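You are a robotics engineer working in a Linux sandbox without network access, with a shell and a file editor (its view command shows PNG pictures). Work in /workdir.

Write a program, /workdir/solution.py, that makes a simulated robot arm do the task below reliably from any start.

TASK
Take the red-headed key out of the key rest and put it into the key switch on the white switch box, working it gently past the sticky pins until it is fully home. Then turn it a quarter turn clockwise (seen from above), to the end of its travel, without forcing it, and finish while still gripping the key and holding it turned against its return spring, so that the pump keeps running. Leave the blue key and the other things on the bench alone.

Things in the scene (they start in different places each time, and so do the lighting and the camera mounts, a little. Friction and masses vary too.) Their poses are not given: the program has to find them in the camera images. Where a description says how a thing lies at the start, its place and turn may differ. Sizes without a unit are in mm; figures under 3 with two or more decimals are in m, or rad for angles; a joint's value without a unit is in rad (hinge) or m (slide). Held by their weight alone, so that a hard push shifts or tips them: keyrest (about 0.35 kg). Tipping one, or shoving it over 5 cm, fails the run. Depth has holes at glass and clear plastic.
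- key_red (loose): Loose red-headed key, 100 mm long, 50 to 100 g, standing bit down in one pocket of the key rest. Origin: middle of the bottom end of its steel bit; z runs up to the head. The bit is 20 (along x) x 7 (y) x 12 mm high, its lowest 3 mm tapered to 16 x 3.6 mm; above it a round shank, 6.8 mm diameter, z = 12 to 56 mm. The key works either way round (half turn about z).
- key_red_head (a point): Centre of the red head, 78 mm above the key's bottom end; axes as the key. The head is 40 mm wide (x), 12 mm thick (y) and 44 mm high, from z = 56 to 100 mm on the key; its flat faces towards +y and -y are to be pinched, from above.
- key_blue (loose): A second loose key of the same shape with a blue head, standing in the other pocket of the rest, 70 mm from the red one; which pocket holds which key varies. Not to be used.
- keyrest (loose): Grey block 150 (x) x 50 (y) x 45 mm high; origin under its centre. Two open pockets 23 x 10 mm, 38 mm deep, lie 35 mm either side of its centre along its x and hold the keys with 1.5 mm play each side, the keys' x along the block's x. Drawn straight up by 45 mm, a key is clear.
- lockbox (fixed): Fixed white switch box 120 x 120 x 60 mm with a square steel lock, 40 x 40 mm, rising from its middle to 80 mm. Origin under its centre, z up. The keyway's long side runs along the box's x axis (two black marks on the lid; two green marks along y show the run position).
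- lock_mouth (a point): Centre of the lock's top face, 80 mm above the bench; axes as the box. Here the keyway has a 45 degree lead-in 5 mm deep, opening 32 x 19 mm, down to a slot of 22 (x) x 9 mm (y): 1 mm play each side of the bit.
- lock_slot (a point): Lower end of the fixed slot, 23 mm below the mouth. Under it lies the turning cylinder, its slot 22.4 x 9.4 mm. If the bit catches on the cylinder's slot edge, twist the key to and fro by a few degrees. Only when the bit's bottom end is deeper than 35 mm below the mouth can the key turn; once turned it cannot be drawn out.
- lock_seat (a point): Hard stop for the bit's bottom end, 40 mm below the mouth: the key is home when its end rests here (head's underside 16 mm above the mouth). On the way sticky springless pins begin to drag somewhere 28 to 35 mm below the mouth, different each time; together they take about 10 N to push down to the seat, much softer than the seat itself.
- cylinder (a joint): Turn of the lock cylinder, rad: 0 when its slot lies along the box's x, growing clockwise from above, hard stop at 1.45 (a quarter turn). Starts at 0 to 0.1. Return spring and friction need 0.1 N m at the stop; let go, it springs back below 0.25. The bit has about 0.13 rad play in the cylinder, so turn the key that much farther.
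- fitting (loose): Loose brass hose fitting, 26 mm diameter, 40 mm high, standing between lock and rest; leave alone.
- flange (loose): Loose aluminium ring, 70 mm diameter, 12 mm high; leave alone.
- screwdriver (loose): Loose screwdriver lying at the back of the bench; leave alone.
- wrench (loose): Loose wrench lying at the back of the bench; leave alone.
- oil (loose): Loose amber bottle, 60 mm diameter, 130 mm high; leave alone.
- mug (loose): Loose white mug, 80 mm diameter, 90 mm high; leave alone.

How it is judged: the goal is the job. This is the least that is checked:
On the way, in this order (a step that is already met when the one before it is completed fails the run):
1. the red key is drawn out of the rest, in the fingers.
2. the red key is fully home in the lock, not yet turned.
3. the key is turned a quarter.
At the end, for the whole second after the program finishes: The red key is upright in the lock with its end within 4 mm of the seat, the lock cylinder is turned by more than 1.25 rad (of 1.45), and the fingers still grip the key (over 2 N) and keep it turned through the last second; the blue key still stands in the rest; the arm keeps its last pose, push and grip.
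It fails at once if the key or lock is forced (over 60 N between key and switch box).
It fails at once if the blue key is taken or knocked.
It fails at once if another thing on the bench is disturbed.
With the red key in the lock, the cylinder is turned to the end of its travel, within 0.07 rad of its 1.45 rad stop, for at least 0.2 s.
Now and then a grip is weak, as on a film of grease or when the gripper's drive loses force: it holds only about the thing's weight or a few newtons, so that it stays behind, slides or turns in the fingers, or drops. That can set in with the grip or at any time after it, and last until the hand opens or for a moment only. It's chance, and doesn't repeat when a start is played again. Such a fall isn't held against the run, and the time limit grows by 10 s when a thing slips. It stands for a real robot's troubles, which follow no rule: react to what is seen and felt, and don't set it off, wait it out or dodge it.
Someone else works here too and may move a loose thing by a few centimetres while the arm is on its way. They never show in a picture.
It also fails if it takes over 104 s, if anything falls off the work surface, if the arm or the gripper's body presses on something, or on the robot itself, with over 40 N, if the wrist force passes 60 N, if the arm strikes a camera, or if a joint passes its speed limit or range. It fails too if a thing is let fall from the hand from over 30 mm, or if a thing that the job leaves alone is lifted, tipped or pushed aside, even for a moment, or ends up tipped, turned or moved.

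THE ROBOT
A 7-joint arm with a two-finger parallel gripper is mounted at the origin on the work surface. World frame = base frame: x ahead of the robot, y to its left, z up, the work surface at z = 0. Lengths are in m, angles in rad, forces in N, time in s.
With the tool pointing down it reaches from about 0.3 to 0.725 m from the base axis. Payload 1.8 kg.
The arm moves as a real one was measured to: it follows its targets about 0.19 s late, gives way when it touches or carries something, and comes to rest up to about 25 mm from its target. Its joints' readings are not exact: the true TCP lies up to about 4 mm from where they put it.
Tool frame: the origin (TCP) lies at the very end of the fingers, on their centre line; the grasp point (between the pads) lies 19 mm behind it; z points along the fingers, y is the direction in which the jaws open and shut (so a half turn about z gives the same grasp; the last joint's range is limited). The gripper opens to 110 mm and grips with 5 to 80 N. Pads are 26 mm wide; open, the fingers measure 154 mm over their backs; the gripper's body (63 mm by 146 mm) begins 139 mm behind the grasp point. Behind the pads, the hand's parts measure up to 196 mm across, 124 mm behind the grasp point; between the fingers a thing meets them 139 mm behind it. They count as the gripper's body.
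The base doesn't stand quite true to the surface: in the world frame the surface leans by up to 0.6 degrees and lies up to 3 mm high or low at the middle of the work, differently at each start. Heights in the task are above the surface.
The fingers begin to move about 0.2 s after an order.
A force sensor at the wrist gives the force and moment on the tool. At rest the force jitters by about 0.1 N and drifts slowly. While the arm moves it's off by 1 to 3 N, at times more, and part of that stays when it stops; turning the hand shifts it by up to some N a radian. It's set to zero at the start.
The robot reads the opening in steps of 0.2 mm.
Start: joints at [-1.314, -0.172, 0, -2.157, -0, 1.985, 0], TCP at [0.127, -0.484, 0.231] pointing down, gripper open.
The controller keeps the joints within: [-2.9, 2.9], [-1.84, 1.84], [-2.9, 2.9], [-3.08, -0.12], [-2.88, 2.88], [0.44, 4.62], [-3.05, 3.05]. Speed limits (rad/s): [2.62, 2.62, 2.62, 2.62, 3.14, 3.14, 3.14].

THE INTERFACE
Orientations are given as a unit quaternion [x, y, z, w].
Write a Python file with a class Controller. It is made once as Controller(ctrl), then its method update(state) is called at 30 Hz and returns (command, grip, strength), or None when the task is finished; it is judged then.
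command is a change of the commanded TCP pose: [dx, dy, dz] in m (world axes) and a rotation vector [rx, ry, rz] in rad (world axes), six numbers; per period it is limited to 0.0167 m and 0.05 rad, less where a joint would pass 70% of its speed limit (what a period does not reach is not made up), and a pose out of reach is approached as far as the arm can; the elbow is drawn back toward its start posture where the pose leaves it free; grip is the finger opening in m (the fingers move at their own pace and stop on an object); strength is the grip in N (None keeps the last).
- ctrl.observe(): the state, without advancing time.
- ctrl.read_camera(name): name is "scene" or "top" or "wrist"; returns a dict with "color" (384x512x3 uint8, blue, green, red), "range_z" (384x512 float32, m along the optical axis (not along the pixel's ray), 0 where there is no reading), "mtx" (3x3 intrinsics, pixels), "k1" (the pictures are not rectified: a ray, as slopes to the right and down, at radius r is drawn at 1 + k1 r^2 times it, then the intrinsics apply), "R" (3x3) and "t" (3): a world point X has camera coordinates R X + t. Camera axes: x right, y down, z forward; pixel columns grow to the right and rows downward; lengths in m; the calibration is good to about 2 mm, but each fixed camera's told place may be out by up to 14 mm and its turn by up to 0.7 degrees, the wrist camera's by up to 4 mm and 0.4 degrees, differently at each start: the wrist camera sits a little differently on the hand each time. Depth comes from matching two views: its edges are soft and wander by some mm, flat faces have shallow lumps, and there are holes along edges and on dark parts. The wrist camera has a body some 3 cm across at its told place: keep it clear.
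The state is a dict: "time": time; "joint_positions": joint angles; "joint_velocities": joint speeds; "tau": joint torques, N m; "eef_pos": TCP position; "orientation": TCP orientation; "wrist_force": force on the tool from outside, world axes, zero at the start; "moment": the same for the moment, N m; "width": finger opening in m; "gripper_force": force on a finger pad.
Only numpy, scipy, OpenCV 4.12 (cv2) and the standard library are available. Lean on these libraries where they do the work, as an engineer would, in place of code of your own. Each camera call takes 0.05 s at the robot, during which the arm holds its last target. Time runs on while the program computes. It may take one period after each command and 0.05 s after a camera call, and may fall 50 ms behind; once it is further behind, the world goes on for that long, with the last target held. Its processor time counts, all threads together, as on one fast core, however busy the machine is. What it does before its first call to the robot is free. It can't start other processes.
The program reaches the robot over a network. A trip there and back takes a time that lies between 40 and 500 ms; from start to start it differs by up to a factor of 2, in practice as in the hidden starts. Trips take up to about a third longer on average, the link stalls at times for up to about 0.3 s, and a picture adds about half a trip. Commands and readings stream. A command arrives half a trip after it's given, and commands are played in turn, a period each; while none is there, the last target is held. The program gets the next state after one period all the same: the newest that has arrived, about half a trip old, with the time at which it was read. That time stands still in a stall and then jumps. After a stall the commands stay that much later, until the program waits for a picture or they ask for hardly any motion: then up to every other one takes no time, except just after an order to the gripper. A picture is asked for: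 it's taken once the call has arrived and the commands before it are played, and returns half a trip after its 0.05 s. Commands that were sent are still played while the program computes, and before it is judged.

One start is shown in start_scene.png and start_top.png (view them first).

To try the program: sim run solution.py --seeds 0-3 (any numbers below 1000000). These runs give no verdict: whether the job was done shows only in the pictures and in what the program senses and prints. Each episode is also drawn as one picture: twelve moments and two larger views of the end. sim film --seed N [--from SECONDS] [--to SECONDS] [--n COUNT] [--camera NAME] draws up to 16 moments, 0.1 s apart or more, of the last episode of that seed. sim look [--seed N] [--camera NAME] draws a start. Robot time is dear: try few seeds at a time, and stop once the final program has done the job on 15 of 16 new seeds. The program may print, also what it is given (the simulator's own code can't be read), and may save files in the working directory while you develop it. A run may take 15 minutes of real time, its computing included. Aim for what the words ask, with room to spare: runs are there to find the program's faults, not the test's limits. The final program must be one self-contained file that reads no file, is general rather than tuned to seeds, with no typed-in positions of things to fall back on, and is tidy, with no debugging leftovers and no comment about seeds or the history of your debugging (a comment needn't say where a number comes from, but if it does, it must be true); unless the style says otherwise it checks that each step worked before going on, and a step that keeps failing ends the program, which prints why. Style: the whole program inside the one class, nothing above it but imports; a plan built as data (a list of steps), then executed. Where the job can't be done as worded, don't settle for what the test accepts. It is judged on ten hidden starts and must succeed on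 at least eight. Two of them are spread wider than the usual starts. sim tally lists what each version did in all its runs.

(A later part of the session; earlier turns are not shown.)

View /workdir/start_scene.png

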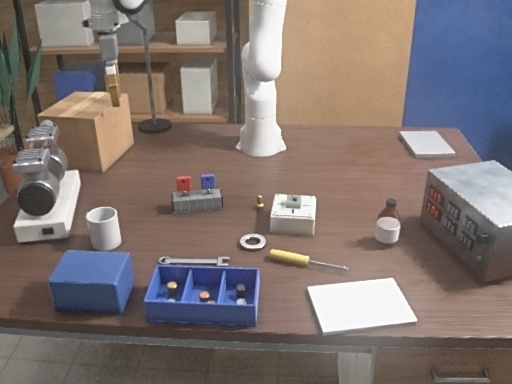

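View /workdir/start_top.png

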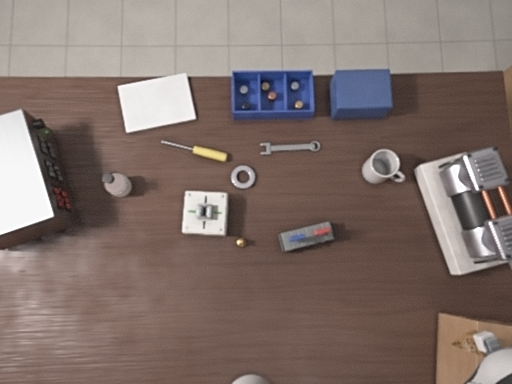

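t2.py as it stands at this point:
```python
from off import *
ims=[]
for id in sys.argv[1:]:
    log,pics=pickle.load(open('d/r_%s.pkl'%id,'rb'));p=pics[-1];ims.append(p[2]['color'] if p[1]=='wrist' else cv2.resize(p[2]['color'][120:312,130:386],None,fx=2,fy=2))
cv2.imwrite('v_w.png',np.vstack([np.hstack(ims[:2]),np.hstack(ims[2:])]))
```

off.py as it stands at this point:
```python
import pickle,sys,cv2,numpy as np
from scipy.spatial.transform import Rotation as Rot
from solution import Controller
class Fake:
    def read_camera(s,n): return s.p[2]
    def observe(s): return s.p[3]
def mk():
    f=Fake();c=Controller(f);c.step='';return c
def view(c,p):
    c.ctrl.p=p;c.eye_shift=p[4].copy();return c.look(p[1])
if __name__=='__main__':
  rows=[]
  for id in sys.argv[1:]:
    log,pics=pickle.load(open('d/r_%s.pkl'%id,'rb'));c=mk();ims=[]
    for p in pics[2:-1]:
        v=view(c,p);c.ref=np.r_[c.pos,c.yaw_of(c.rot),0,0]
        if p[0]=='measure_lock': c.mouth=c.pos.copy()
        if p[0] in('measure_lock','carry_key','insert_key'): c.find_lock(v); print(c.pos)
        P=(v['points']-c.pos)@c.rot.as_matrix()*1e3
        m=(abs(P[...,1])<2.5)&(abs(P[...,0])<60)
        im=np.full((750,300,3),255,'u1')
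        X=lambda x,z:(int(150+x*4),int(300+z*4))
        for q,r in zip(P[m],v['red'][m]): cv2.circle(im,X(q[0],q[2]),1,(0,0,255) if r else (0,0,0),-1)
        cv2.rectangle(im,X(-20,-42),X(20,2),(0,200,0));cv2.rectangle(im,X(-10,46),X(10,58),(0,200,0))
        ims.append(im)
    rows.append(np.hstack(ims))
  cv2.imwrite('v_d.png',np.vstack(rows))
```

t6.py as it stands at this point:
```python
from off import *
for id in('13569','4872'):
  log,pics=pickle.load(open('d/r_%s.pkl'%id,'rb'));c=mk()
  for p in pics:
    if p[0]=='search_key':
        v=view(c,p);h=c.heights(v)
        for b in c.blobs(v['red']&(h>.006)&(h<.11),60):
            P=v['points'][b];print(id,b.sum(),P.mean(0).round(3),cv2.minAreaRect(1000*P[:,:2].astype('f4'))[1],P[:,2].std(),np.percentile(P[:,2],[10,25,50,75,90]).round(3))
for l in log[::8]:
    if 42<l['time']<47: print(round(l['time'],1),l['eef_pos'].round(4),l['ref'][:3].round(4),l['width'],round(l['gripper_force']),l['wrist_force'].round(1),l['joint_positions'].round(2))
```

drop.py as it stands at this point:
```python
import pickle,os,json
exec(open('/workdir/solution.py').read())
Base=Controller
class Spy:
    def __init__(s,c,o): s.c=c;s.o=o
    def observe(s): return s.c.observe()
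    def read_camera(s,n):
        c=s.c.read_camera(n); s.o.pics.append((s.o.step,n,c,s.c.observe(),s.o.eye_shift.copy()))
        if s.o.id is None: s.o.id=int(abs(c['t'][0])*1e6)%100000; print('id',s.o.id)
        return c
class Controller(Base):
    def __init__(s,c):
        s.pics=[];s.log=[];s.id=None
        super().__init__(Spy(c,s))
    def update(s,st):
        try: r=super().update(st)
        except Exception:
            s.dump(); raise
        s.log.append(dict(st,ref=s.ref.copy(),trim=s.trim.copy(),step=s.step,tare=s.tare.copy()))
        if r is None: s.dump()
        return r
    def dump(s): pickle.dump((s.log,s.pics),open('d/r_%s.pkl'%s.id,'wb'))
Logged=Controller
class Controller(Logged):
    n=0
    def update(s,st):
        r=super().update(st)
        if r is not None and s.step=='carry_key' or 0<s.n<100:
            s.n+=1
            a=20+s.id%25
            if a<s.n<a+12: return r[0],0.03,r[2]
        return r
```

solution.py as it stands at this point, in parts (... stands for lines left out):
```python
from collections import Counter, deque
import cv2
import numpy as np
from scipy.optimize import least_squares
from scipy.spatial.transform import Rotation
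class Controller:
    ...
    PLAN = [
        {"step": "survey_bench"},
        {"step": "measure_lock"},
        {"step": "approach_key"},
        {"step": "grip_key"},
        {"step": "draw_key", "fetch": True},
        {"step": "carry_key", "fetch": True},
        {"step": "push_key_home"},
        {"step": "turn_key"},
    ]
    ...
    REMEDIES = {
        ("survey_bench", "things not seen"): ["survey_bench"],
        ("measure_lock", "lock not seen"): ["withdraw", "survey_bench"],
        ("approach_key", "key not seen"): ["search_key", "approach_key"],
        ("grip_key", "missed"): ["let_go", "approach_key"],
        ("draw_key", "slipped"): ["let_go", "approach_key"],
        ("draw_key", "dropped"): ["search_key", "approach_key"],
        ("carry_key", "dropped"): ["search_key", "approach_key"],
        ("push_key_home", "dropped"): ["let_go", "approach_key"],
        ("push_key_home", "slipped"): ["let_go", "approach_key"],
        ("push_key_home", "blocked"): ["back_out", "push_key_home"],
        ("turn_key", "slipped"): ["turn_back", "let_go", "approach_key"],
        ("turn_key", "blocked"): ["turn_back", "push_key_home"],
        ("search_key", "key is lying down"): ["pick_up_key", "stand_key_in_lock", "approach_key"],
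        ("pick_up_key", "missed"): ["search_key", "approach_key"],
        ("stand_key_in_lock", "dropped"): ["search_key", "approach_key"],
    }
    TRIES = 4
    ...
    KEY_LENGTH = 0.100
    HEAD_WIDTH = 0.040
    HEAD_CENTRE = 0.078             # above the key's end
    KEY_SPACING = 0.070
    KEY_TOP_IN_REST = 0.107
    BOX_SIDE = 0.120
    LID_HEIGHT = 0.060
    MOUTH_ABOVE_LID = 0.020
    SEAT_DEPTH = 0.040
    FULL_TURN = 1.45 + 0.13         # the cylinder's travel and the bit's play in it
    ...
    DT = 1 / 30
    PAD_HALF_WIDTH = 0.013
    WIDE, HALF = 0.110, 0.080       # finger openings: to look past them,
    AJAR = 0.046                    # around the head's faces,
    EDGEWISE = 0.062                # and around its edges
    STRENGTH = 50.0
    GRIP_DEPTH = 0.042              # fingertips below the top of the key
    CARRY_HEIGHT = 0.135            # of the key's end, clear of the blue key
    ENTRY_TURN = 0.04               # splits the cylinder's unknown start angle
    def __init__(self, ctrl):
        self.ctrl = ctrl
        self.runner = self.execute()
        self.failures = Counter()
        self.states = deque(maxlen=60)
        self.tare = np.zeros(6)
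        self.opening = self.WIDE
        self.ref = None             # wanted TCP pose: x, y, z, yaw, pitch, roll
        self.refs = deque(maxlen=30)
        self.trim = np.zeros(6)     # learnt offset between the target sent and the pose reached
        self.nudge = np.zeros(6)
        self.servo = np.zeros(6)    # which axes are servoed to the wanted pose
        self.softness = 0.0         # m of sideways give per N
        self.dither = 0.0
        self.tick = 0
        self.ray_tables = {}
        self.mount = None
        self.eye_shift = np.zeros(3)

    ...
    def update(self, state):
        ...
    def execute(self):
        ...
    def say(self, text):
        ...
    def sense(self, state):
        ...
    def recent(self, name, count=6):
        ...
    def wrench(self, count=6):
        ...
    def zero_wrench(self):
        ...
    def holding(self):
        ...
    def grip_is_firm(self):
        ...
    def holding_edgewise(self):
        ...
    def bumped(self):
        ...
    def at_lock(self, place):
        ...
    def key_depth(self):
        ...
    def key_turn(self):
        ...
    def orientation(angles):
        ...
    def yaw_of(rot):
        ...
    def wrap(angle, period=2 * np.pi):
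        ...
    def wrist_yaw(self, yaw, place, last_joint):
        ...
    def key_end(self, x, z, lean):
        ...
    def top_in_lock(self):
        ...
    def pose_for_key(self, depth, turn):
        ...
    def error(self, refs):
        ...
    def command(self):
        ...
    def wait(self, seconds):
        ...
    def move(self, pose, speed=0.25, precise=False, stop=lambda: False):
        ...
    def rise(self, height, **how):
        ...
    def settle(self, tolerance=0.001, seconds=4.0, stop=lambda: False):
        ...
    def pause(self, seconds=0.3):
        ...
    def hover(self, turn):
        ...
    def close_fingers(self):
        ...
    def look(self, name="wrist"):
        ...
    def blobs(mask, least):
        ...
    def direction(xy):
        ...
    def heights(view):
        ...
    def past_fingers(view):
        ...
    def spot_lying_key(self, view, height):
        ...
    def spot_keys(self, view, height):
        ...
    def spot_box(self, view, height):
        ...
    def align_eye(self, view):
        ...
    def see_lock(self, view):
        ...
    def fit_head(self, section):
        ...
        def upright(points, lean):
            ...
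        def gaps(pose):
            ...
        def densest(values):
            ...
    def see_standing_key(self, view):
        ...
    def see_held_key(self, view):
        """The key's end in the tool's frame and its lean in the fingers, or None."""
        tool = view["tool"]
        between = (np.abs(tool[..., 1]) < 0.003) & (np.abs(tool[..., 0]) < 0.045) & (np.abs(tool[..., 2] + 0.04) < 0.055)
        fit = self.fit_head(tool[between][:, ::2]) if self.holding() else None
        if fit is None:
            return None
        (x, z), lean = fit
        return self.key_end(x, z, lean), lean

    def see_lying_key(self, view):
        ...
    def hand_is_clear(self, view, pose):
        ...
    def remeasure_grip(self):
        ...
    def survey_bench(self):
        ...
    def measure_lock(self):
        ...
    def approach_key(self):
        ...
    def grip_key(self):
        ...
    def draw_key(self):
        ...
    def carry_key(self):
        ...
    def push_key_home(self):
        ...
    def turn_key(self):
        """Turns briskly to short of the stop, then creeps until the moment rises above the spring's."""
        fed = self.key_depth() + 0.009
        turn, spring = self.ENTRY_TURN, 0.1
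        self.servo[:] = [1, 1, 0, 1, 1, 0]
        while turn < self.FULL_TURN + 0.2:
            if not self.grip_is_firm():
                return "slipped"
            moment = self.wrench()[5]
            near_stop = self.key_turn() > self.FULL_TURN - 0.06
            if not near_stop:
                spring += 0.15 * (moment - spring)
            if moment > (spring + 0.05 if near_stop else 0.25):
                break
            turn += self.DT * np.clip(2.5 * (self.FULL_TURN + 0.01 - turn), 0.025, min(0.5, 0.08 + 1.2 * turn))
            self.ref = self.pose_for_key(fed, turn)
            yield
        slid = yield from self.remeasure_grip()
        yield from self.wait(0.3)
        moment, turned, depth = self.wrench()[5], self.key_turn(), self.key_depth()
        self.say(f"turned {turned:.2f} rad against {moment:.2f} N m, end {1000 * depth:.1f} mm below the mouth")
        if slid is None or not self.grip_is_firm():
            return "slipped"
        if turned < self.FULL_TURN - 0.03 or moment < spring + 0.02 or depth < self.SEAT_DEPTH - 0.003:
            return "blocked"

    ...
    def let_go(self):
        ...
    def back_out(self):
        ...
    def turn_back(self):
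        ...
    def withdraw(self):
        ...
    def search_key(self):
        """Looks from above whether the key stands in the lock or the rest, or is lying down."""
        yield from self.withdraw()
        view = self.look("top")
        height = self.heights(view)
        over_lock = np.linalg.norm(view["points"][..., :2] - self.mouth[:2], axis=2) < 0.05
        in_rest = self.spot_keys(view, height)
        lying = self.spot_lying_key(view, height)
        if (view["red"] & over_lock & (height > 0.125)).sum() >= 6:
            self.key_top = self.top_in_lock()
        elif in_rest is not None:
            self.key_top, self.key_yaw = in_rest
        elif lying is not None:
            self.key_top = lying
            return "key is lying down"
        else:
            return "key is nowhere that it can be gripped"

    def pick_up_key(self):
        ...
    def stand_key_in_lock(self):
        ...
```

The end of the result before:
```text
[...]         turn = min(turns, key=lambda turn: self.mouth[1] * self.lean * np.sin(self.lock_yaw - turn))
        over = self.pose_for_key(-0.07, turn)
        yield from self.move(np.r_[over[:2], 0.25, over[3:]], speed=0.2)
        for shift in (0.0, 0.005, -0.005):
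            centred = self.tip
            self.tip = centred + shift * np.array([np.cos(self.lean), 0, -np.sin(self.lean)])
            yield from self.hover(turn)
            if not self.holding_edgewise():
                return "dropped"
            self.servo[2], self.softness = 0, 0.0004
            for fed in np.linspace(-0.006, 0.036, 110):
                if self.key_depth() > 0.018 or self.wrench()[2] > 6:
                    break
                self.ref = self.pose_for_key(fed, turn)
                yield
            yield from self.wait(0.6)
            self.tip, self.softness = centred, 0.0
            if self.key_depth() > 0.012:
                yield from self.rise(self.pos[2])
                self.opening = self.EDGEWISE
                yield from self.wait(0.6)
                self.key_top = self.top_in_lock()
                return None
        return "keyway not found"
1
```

```bash
cd /workdir; python3 - <<'E'
exec(open('ed.py').read())
rep("turned < self.FULL_TURN - 0.03","turned < self.FULL_TURN - 0.01")
rep('''        between = (np.abs(tool[..., 1]) < 0.003) & (np.abs(tool[..., 0]) < 0.045) & (np.abs(tool[..., 2] + 0.04) < 0.055)
''','''        between = (np.abs(tool + [0, 0, 0.04]) < [0.045, 0.003, 0.055]).all(axis=2)
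''')
rep('''        self.nudge = np.zeros(6)
''','''        self.nudge = np.zeros(6)    # proportional part of the correction
''')
rep('''        self.mount = None
        self.eye_shift = np.zeros(3)
''','''        self.mount = None           # the wrist camera's told turn and place on the hand
        self.eye_shift = np.zeros(3)
        self.mouth = self.lock_yaw = None
        self.key_top = self.key_yaw = None      # where the key was last seen standing or lying
        self.tip = self.lean = None             # the held key's end and lean, in the tool's frame
''')
save()
E
awk 'length>120' solution.py; sed -i 's/a=20+s.id%25$/a=25+s.id%20/' drop.py; sim run drop.py --seeds 13-16
```

```text
seed 13: ran (33.74 s, 0.11 s of it while the program computed)
  peaks (forces smoothed over 0.04 s; joint_speed as a share of its limit): {'wrist_N': 2.86, 'joint_speed': 0.26}
  printed:
    id 4872
     27.8 s carry_key: dropped; next search_key, approach_key
     32.2 s search_key: giving up on try 1: key is nowhere that it can be gripped
seed 14: ran (94.67 s, 0.16 s of it while the program computed)
  peaks (forces smoothed over 0.04 s; joint_speed as a share of its limit): {'wrist_N': 22.29, 'joint_speed': 0.69}
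  printed:
    id 24350
     26.4 s carry_key: dropped; next search_key, approach_key
     30.6 s search_key: key is lying down; next pick_up_key, stand_key_in_lock, approach_key
     70.5 s push_key_home: key's end 35.2 mm below the mouth after a push of 0 N
     70.5 s push_key_home: slipped; next let_go, approach_key
     84.3 s push_key_home: key's end 41.2 mm below the mouth after a push of 17 N
     93.0 s turn_key: turned 1.64 rad against 0.20 N m, end 41.0 mm below the mouth
     93.0 s turn_key: the key is home, turned and held
seed 15: ran (30.49 s, 0.11 s of it while the program computed)
  peaks (forces smoothed over 0.04 s; joint_speed as a share of its limit): {'wrist_N': 2.86, 'joint_speed': 0.29}
  printed:
    id 1522
     25.1 s carry_key: dropped; next search_key, approach_key
     28.9 s search_key: giving up on try 1: key is nowhere that it can be gripped
seed 16: ran (28.92 s, 0.17 s of it while the program computed)
  peaks (forces smoothed over 0.04 s; joint_speed as a share of its limit): {'wrist_N': 2.41, 'joint_speed': 0.26}
  printed:
    id 69070
     23.1 s carry_key: dropped; next search_key, approach_key
     27.4 s search_key: giving up on try 1: key is nowhere that it can be gripped
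seed 13 drawn, picture: /workdir/pics/film_39_13.png
seed 14 drawn, picture: /workdir/pics/film_39_14.png
seed 15 drawn, picture: /workdir/pics/film_39_15.png
seed 16 drawn, picture: /workdir/pics/film_39_16.png
4 run
```

```bash
cd /workdir; python3 t2.py 4872 1522 69070 69070; cat > t6.py <<'E'
from off import *
for id in('4872','1522','69070'):
  log,pics=pickle.load(open('d/r_%s.pkl'%id,'rb'));c=mk()
  for p in pics:
    if p[0]=='search_key':
        v=view(c,p);h=c.heights(v)
        for b in c.blobs(v['red']&(h>.006)&(h<.14),30):
            P=v['points'][b];k=abs(P[:,2]-np.median(P[:,2]))<.01;print(id,b.sum(),k.sum(),P.mean(0).round(3),cv2.minAreaRect(1000*P[k,:2].astype('f4'))[1],np.percentile(h[b],[10,25,50,75,90]).round(3))
E
python3 t6.py
```

View /workdir/v_w.png

```text
4872 166 49 [0.54  0.111 0.07 ] (43.40422058105469, 17.95467185974121) [0.017 0.041 0.067 0.081 0.086]
1522 36 12 [0.543 0.498 0.081] (21.260013580322266, 2.4062235355377197) [0.045 0.055 0.07  0.084 0.09 ]
1522 107 45 [0.509 0.172 0.035] (43.308292388916016, 16.129541397094727) [0.009 0.015 0.027 0.039 0.044]
69070 380 79 [0.549 0.489 0.079] (78.24502563476562, 5.532925605773926) [0.031 0.055 0.089 0.119 0.132]
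69070 227 89 [0.552 0.191 0.042] (39.13948059082031, 35.270328521728516) [0.011 0.026 0.051 0.061 0.066]
```

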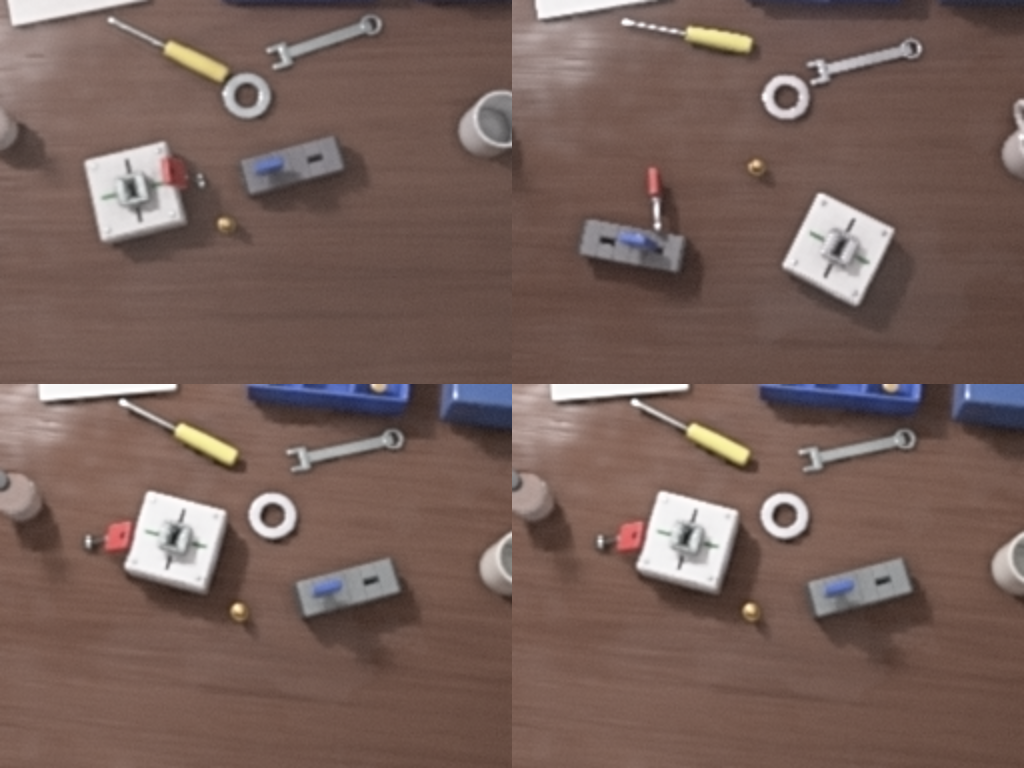

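```bash
cd /workdir; sed -i 's/"key is nowhere that it can be gripped"/"key neither stands in the lock or the rest nor lies flat"/' solution.py; sim run solution.py --seeds 100-107 | grep -v printed
```

```text
seed 100: ran (48.58 s, 0.05 s of it while the program computed)
  peaks (forces smoothed over 0.04 s; joint_speed as a share of its limit): {'wrist_N': 21.53, 'joint_speed': 0.26}
     38.4 s push_key_home: key's end 39.6 mm below the mouth after a push of 17 N
     46.9 s turn_key: turned 1.62 rad against 0.19 N m, end 39.5 mm below the mouth
     46.9 s turn_key: the key is home, turned and held
seed 101: ran (49.58 s, 0.05 s of it while the program computed)
  peaks (forces smoothed over 0.04 s; joint_speed as a share of its limit): {'wrist_N': 20.96, 'joint_speed': 0.23}
     38.7 s push_key_home: key's end 39.7 mm below the mouth after a push of 17 N
     47.7 s turn_key: turned 1.65 rad against 0.25 N m, end 39.6 mm below the mouth
     47.7 s turn_key: the key is home, turned and held
seed 102: ran (49.24 s, 0.05 s of it while the program computed)
  peaks (forces smoothed over 0.04 s; joint_speed as a share of its limit): {'wrist_N': 23.18, 'joint_speed': 0.23}
     38.4 s push_key_home: key's end 40.1 mm below the mouth after a push of 17 N
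     47.5 s turn_key: turned 1.64 rad against 0.22 N m, end 40.1 mm below the mouth
     47.5 s turn_key: the key is home, turned and held
seed 103: ran (49.43 s, 0.1 s of it while the program computed)
  peaks (forces smoothed over 0.04 s; joint_speed as a share of its limit): {'wrist_N': 19.88, 'joint_speed': 0.27}
     39.4 s push_key_home: key's end 40.3 mm below the mouth after a push of 17 N
     47.8 s turn_key: turned 1.63 rad against 0.21 N m, end 40.2 mm below the mouth
     47.8 s turn_key: the key is home, turned and held
seed 104: ran (49.83 s)
  peaks (forces smoothed over 0.04 s; joint_speed as a share of its limit): {'wrist_N': 21.46, 'joint_speed': 0.22}
     39.4 s push_key_home: key's end 40.1 mm below the mouth after a push of 17 N
     48.1 s turn_key: turned 1.63 rad against 0.22 N m, end 39.9 mm below the mouth
     48.1 s turn_key: the key is home, turned and held
seed 105: ran (46.67 s)
  peaks (forces smoothed over 0.04 s; joint_speed as a share of its limit): {'wrist_N': 21.21, 'joint_speed': 0.27}
     36.3 s push_key_home: key's end 40.4 mm below the mouth after a push of 17 N
     44.9 s turn_key: turned 1.63 rad against 0.24 N m, end 40.3 mm below the mouth
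     44.9 s turn_key: the key is home, turned and held
seed 106: ran (43.34 s)
  peaks (forces smoothed over 0.04 s; joint_speed as a share of its limit): {'wrist_N': 21.05, 'joint_speed': 0.52}
     32.8 s push_key_home: key's end 40.0 mm below the mouth after a push of 17 N
     41.6 s turn_key: turned 1.64 rad against 0.18 N m, end 39.8 mm below the mouth
     41.6 s turn_key: the key is home, turned and held
seed 107: ran (42.84 s, 0.05 s of it while the program computed)
  peaks (forces smoothed over 0.04 s; joint_speed as a share of its limit): {'wrist_N': 22.25, 'joint_speed': 0.53}
     32.1 s push_key_home: key's end 40.4 mm below the mouth after a push of 17 N
     41.1 s turn_key: turned 1.64 rad against 0.21 N m, end 40.4 mm below the mouth
     41.1 s turn_key: the key is home, turned and held
seed 100 drawn, picture: /workdir/pics/film_47_100.png
seed 101 drawn, picture: /workdir/pics/film_47_101.png
seed 102 drawn, picture: /workdir/pics/film_47_102.png
seed 103 drawn, picture: /workdir/pics/film_47_103.png
seed 104 drawn, picture: /workdir/pics/film_47_104.png
seed 105 drawn, picture: /workdir/pics/film_47_105.png
seed 106 drawn, picture: /workdir/pics/film_47_106.png
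seed 107 drawn, picture: /workdir/pics/film_47_107.png
8 run
```

```bash
cd /workdir; sim run solution.py --seeds 108-115 | grep -v -E "printed|drawn"; python3 - <<'E'
import cv2,glob,numpy as np
for k,rng in enumerate((range(100,108),range(108,116))):
    T=[]
    for s in rng:
        im=cv2.imread(sorted(glob.glob(f'pics/film_*_{s}.png'))[-1])
        a=cv2.resize(im[70:190,40:280],None,fx=1.7,fy=1.7);b=cv2.resize(im[520:640,940:1180],None,fx=1.7,fy=1.7)
        w=cv2.resize(im[780:1060,130:430],(437,408));t=np.hstack([np.vstack([a,b]),w]);cv2.putText(t,str(s),(3,15),0,.6,(0,255,255),2);T.append(t)
    cv2.imwrite(f'v_f{k}.png',np.vstack([np.hstack(T[i:i+2]) for i in range(0,8,2)]))
E
sim tally | tail -20
```

View /workdir/v_f0.png

View /workdir/v_f1.png

```text
seed 108: ran (47.35 s, 0.05 s of it while the program computed)
  peaks (forces smoothed over 0.04 s; joint_speed as a share of its limit): {'wrist_N': 20.13, 'joint_speed': 0.47}
     37.4 s push_key_home: key's end 40.2 mm below the mouth after a push of 17 N
     45.6 s turn_key: turned 1.63 rad against 0.22 N m, end 40.2 mm below the mouth
     45.6 s turn_key: the key is home, turned and held
seed 109: ran (45.16 s, 0.1 s of it while the program computed)
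  peaks (forces smoothed over 0.04 s; joint_speed as a share of its limit): {'wrist_N': 20.2, 'joint_speed': 0.25}
     35.1 s push_key_home: key's end 40.4 mm below the mouth after a push of 17 N
     43.5 s turn_key: turned 1.63 rad against 0.23 N m, end 40.1 mm below the mouth
     43.5 s turn_key: the key is home, turned and held
seed 110: ran (48.71 s, 0.05 s of it while the program computed)
  peaks (forces smoothed over 0.04 s; joint_speed as a share of its limit): {'wrist_N': 21.15, 'joint_speed': 0.24}
     38.1 s push_key_home: key's end 40.6 mm below the mouth after a push of 17 N
     47.0 s turn_key: turned 1.64 rad against 0.21 N m, end 40.5 mm below the mouth
     47.0 s turn_key: the key is home, turned and held
seed 111: ran (43.78 s, 0.1 s of it while the program computed)
  peaks (forces smoothed over 0.04 s; joint_speed as a share of its limit): {'wrist_N': 20.42, 'joint_speed': 0.57}
     33.5 s push_key_home: key's end 39.8 mm below the mouth after a push of 17 N
     42.1 s turn_key: turned 1.64 rad against 0.21 N m, end 39.7 mm below the mouth
     42.1 s turn_key: the key is home, turned and held
seed 112: ran (48.05 s)
  peaks (forces smoothed over 0.04 s; joint_speed as a share of its limit): {'wrist_N': 21.18, 'joint_speed': 0.23}
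     37.5 s push_key_home: key's end 40.6 mm below the mouth after a push of 17 N
     46.4 s turn_key: turned 1.64 rad against 0.21 N m, end 40.6 mm below the mouth
     46.4 s turn_key: the key is home, turned and held
seed 113: ran (49.35 s)
  peaks (forces smoothed over 0.04 s; joint_speed as a share of its limit): {'wrist_N': 20.74, 'joint_speed': 0.21}
     38.9 s push_key_home: key's end 40.1 mm below the mouth after a push of 17 N
     47.6 s turn_key: turned 1.63 rad against 0.25 N m, end 39.9 mm below the mouth
     47.6 s turn_key: the key is home, turned and held
seed 114: ran (50.08 s)
  peaks (forces smoothed over 0.04 s; joint_speed as a share of its limit): {'wrist_N': 22.33, 'joint_speed': 0.24}
     39.5 s push_key_home: key's end 40.3 mm below the mouth after a push of 17 N
     48.3 s turn_key: turned 1.64 rad against 0.24 N m, end 40.2 mm below the mouth
     48.3 s turn_key: the key is home, turned and held
seed 115: ran (60.53 s)
  peaks (forces smoothed over 0.04 s; joint_speed as a share of its limit): {'wrist_N': 21.05, 'joint_speed': 0.26}
     21.3 s draw_key: slipped; next let_go, approach_key
     49.6 s push_key_home: key's end 39.8 mm below the mouth after a push of 17 N
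     58.7 s turn_key: turned 1.64 rad against 0.21 N m, end 39.7 mm below the mouth
     58.7 s turn_key: the key is home, turned and held
8 run
version 1, probe0.py: 6 runs, on seeds 0-5; peak wrist force 0 N, highest fall 0 mm, largest shift of a thing to be left alone 0 mm
version 2, probe1.py: 2 runs, on seeds 0-1; peak wrist force 1 N, highest fall 0 mm, largest shift of a thing to be left alone 0 mm
version 3, probe2.py: 1 runs, on seeds 0; peak wrist force 2 N, highest fall 0 mm, largest shift of a thing to be left alone 0 mm
version 4, dev.py: 12 runs, on seeds 0-9; peak wrist force 23 N, highest fall 0 mm, largest shift of a thing to be left alone 2 mm
version 5, drop.py: 8 runs, on seeds 10-13; peak wrist force 24 N, highest fall 89 mm, largest shift of a thing to be left alone 4 mm
version 6, weak.py: 6 runs, on seeds 0-4,13; peak wrist force 23 N, highest fall 42 mm, largest shift of a thing to be left alone 4 mm
version 7, drop.py: 4 runs, on seeds 13-16; peak wrist force 22 N, highest fall 165 mm, largest shift of a thing to be left alone 29 mm
version 8, solution.py as it stands: 16 runs, on seeds 100-115; peak wrist force 23 N, highest fall 0 mm, largest shift of a thing to be left alone 2 mm
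```

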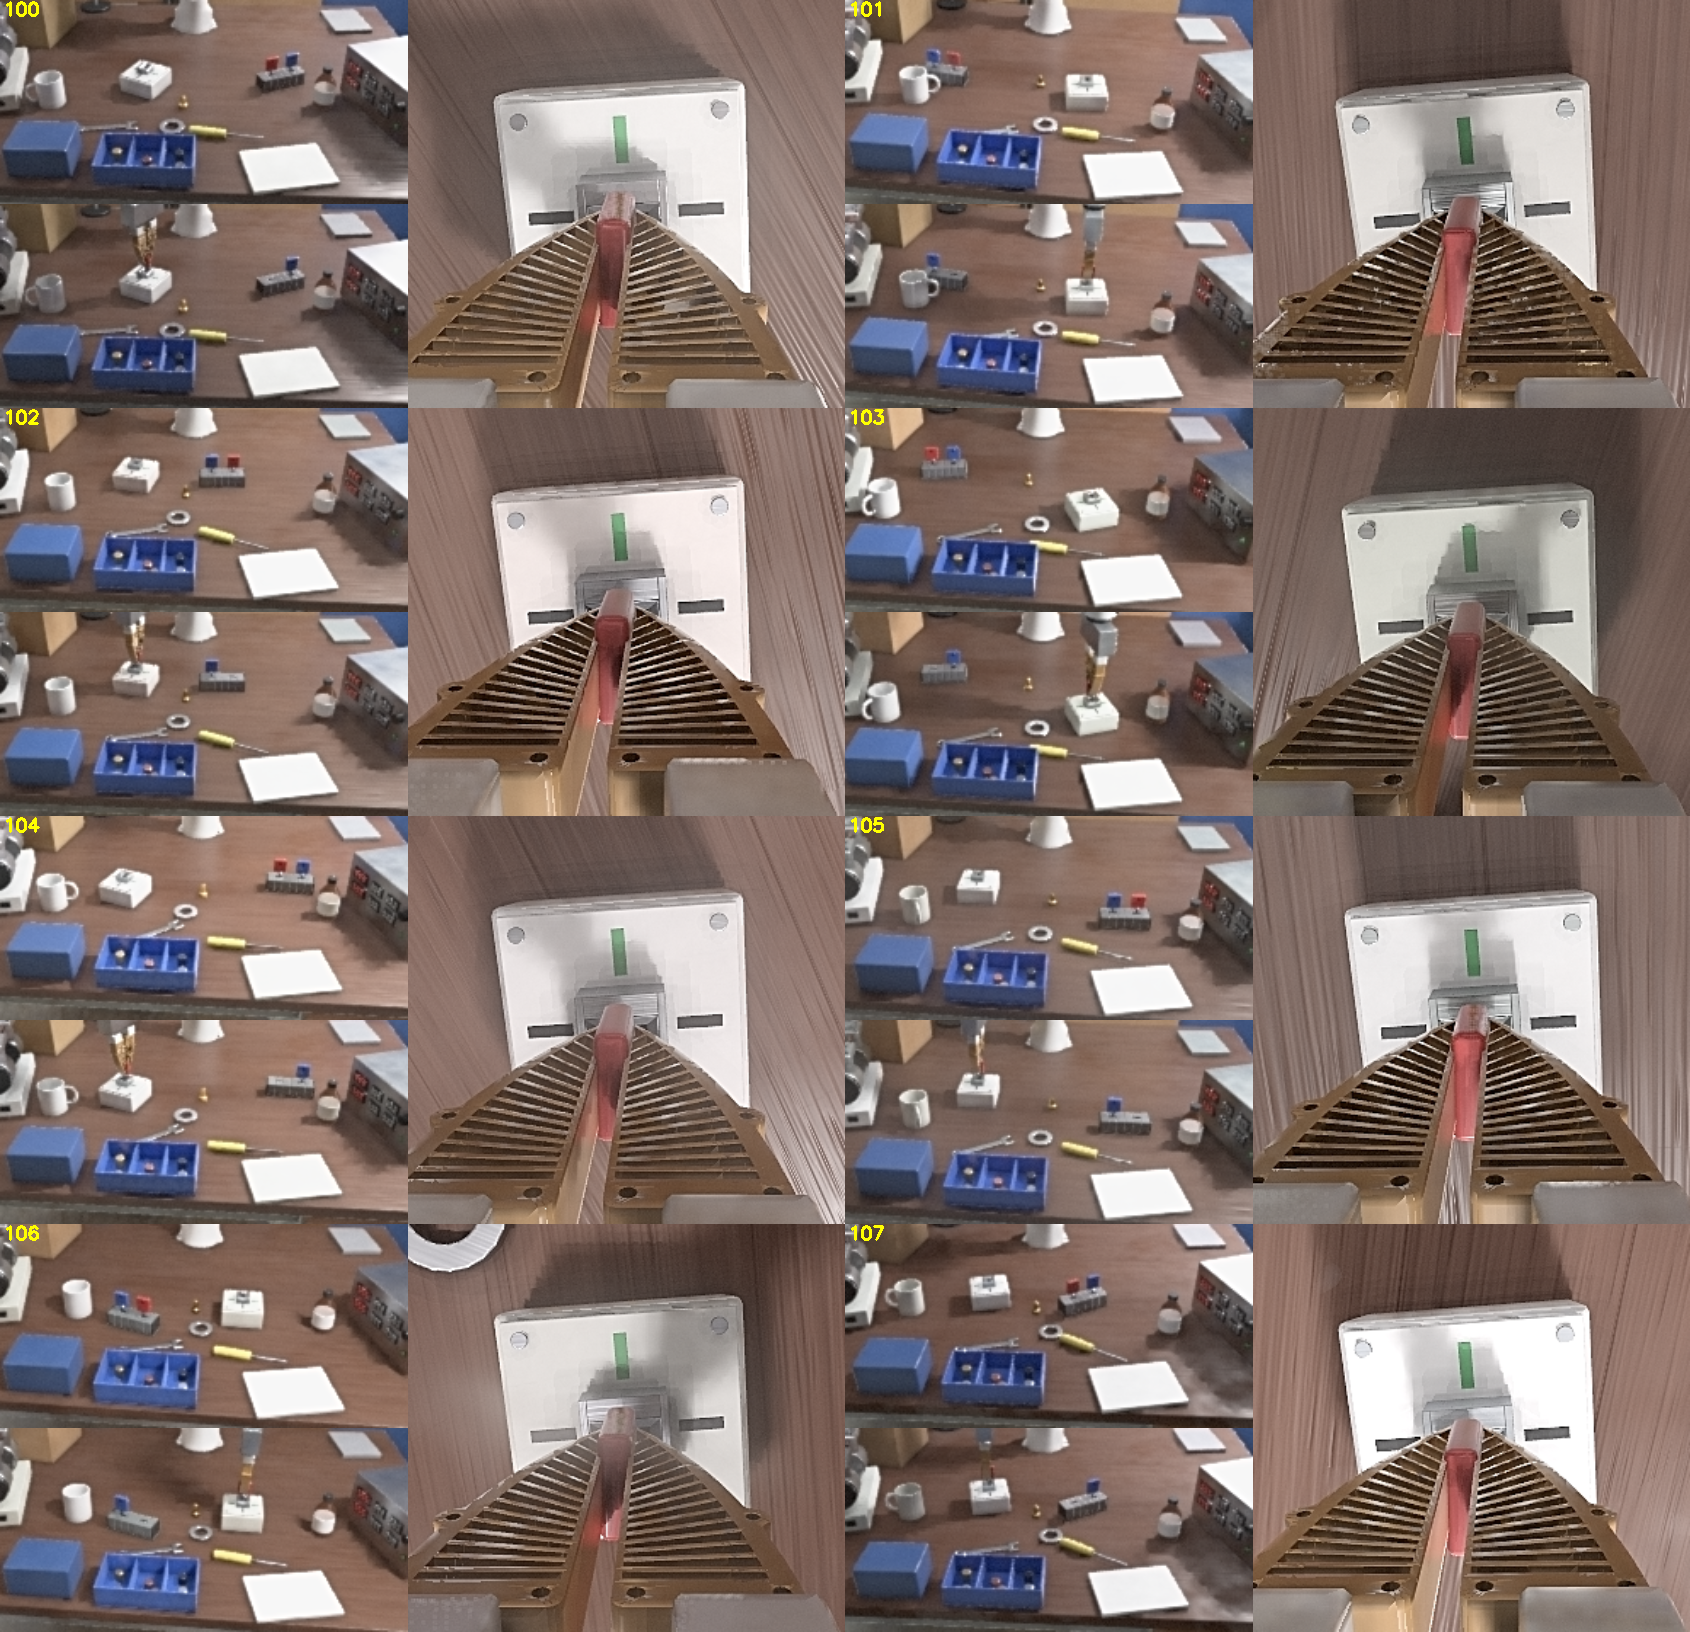

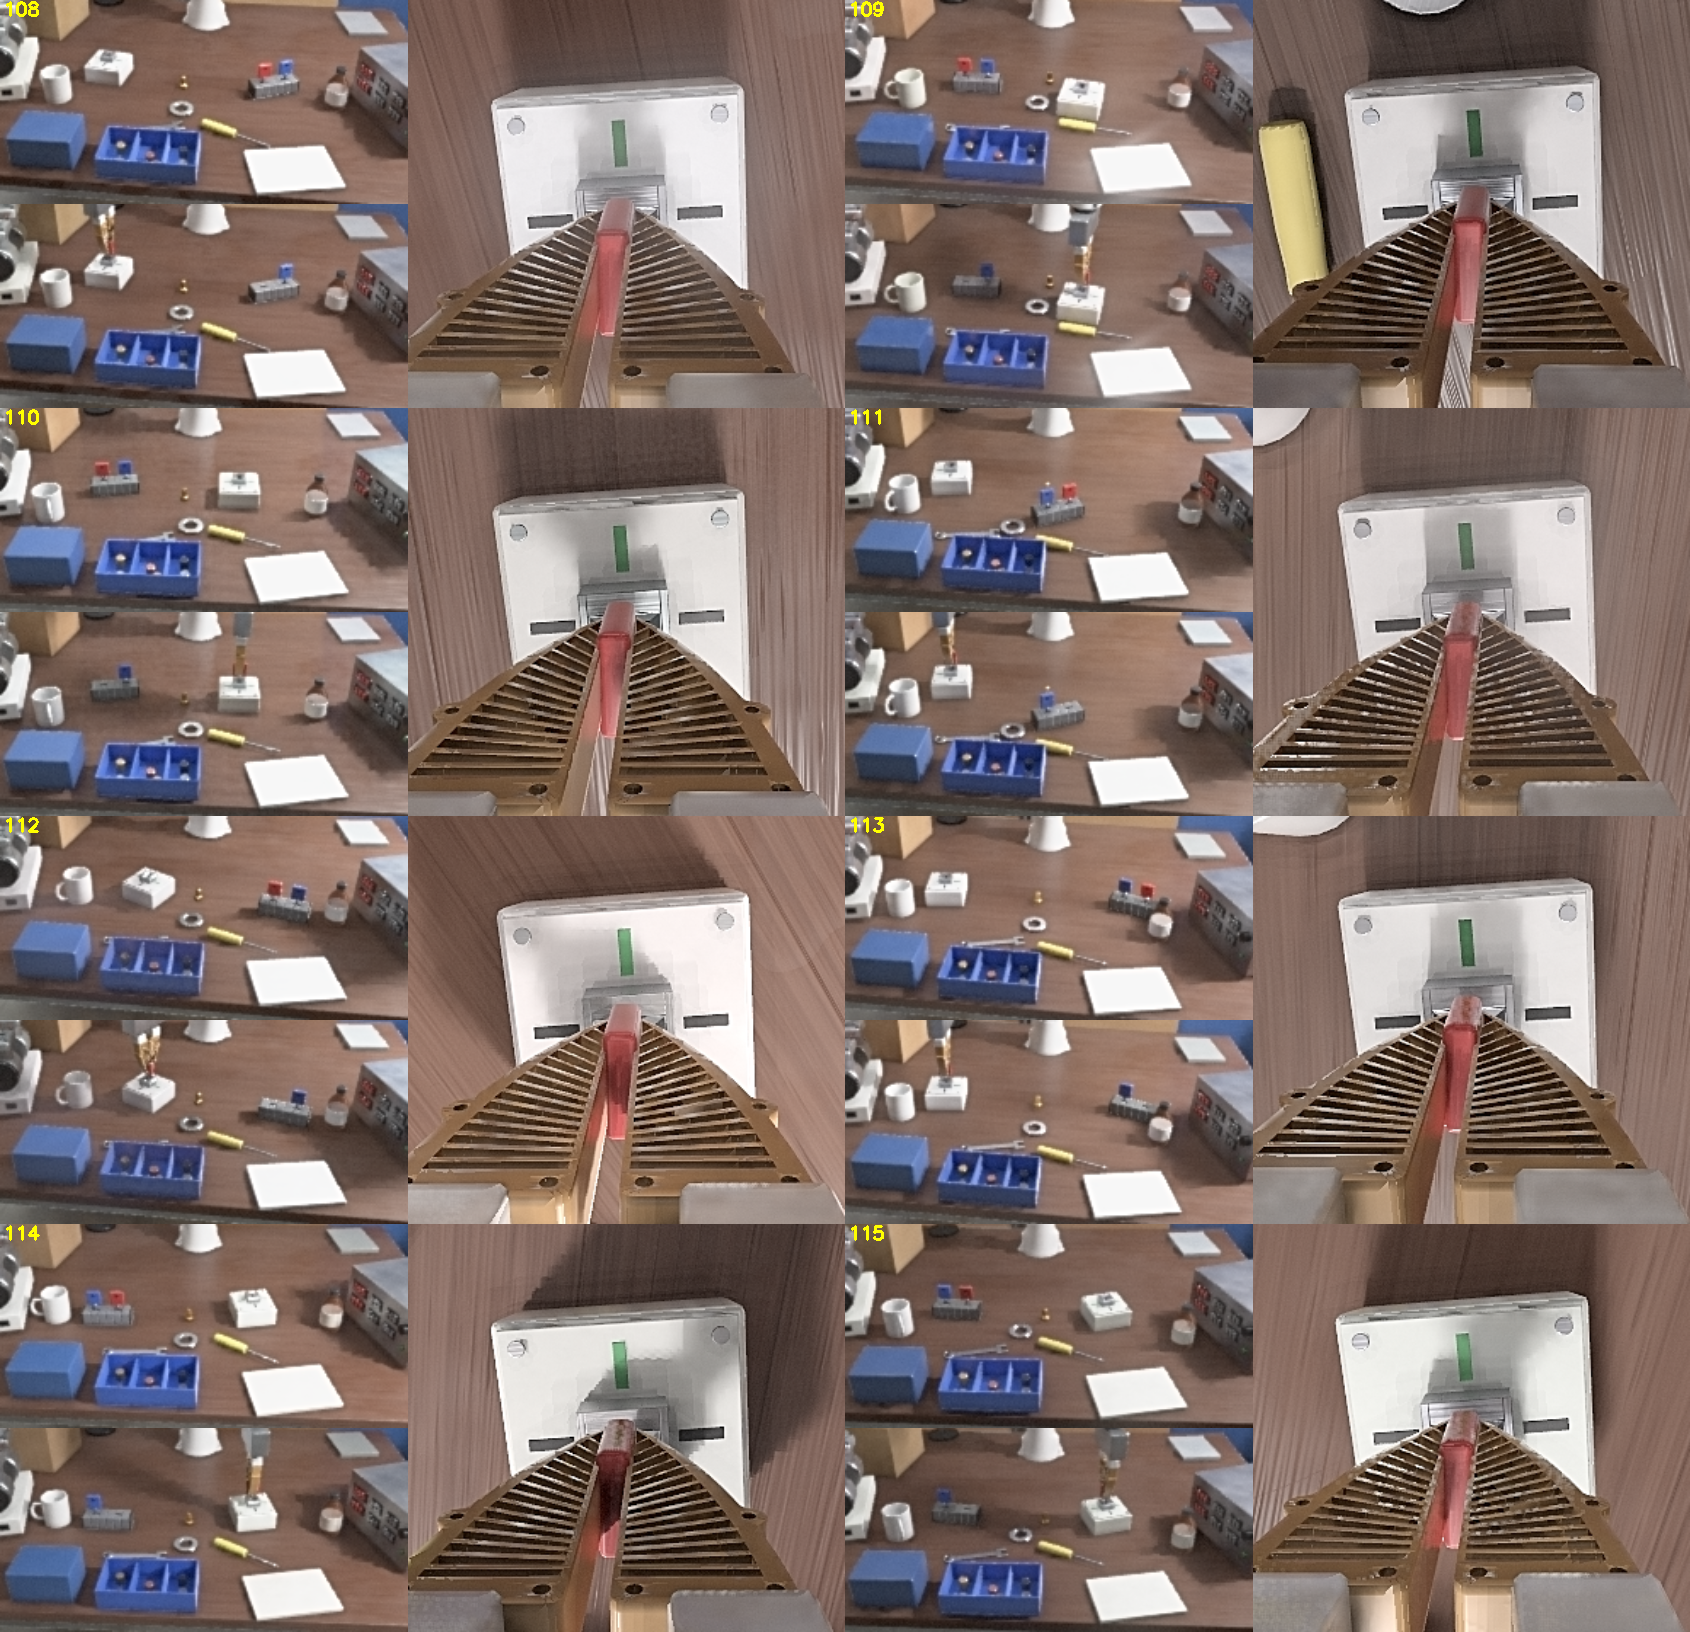

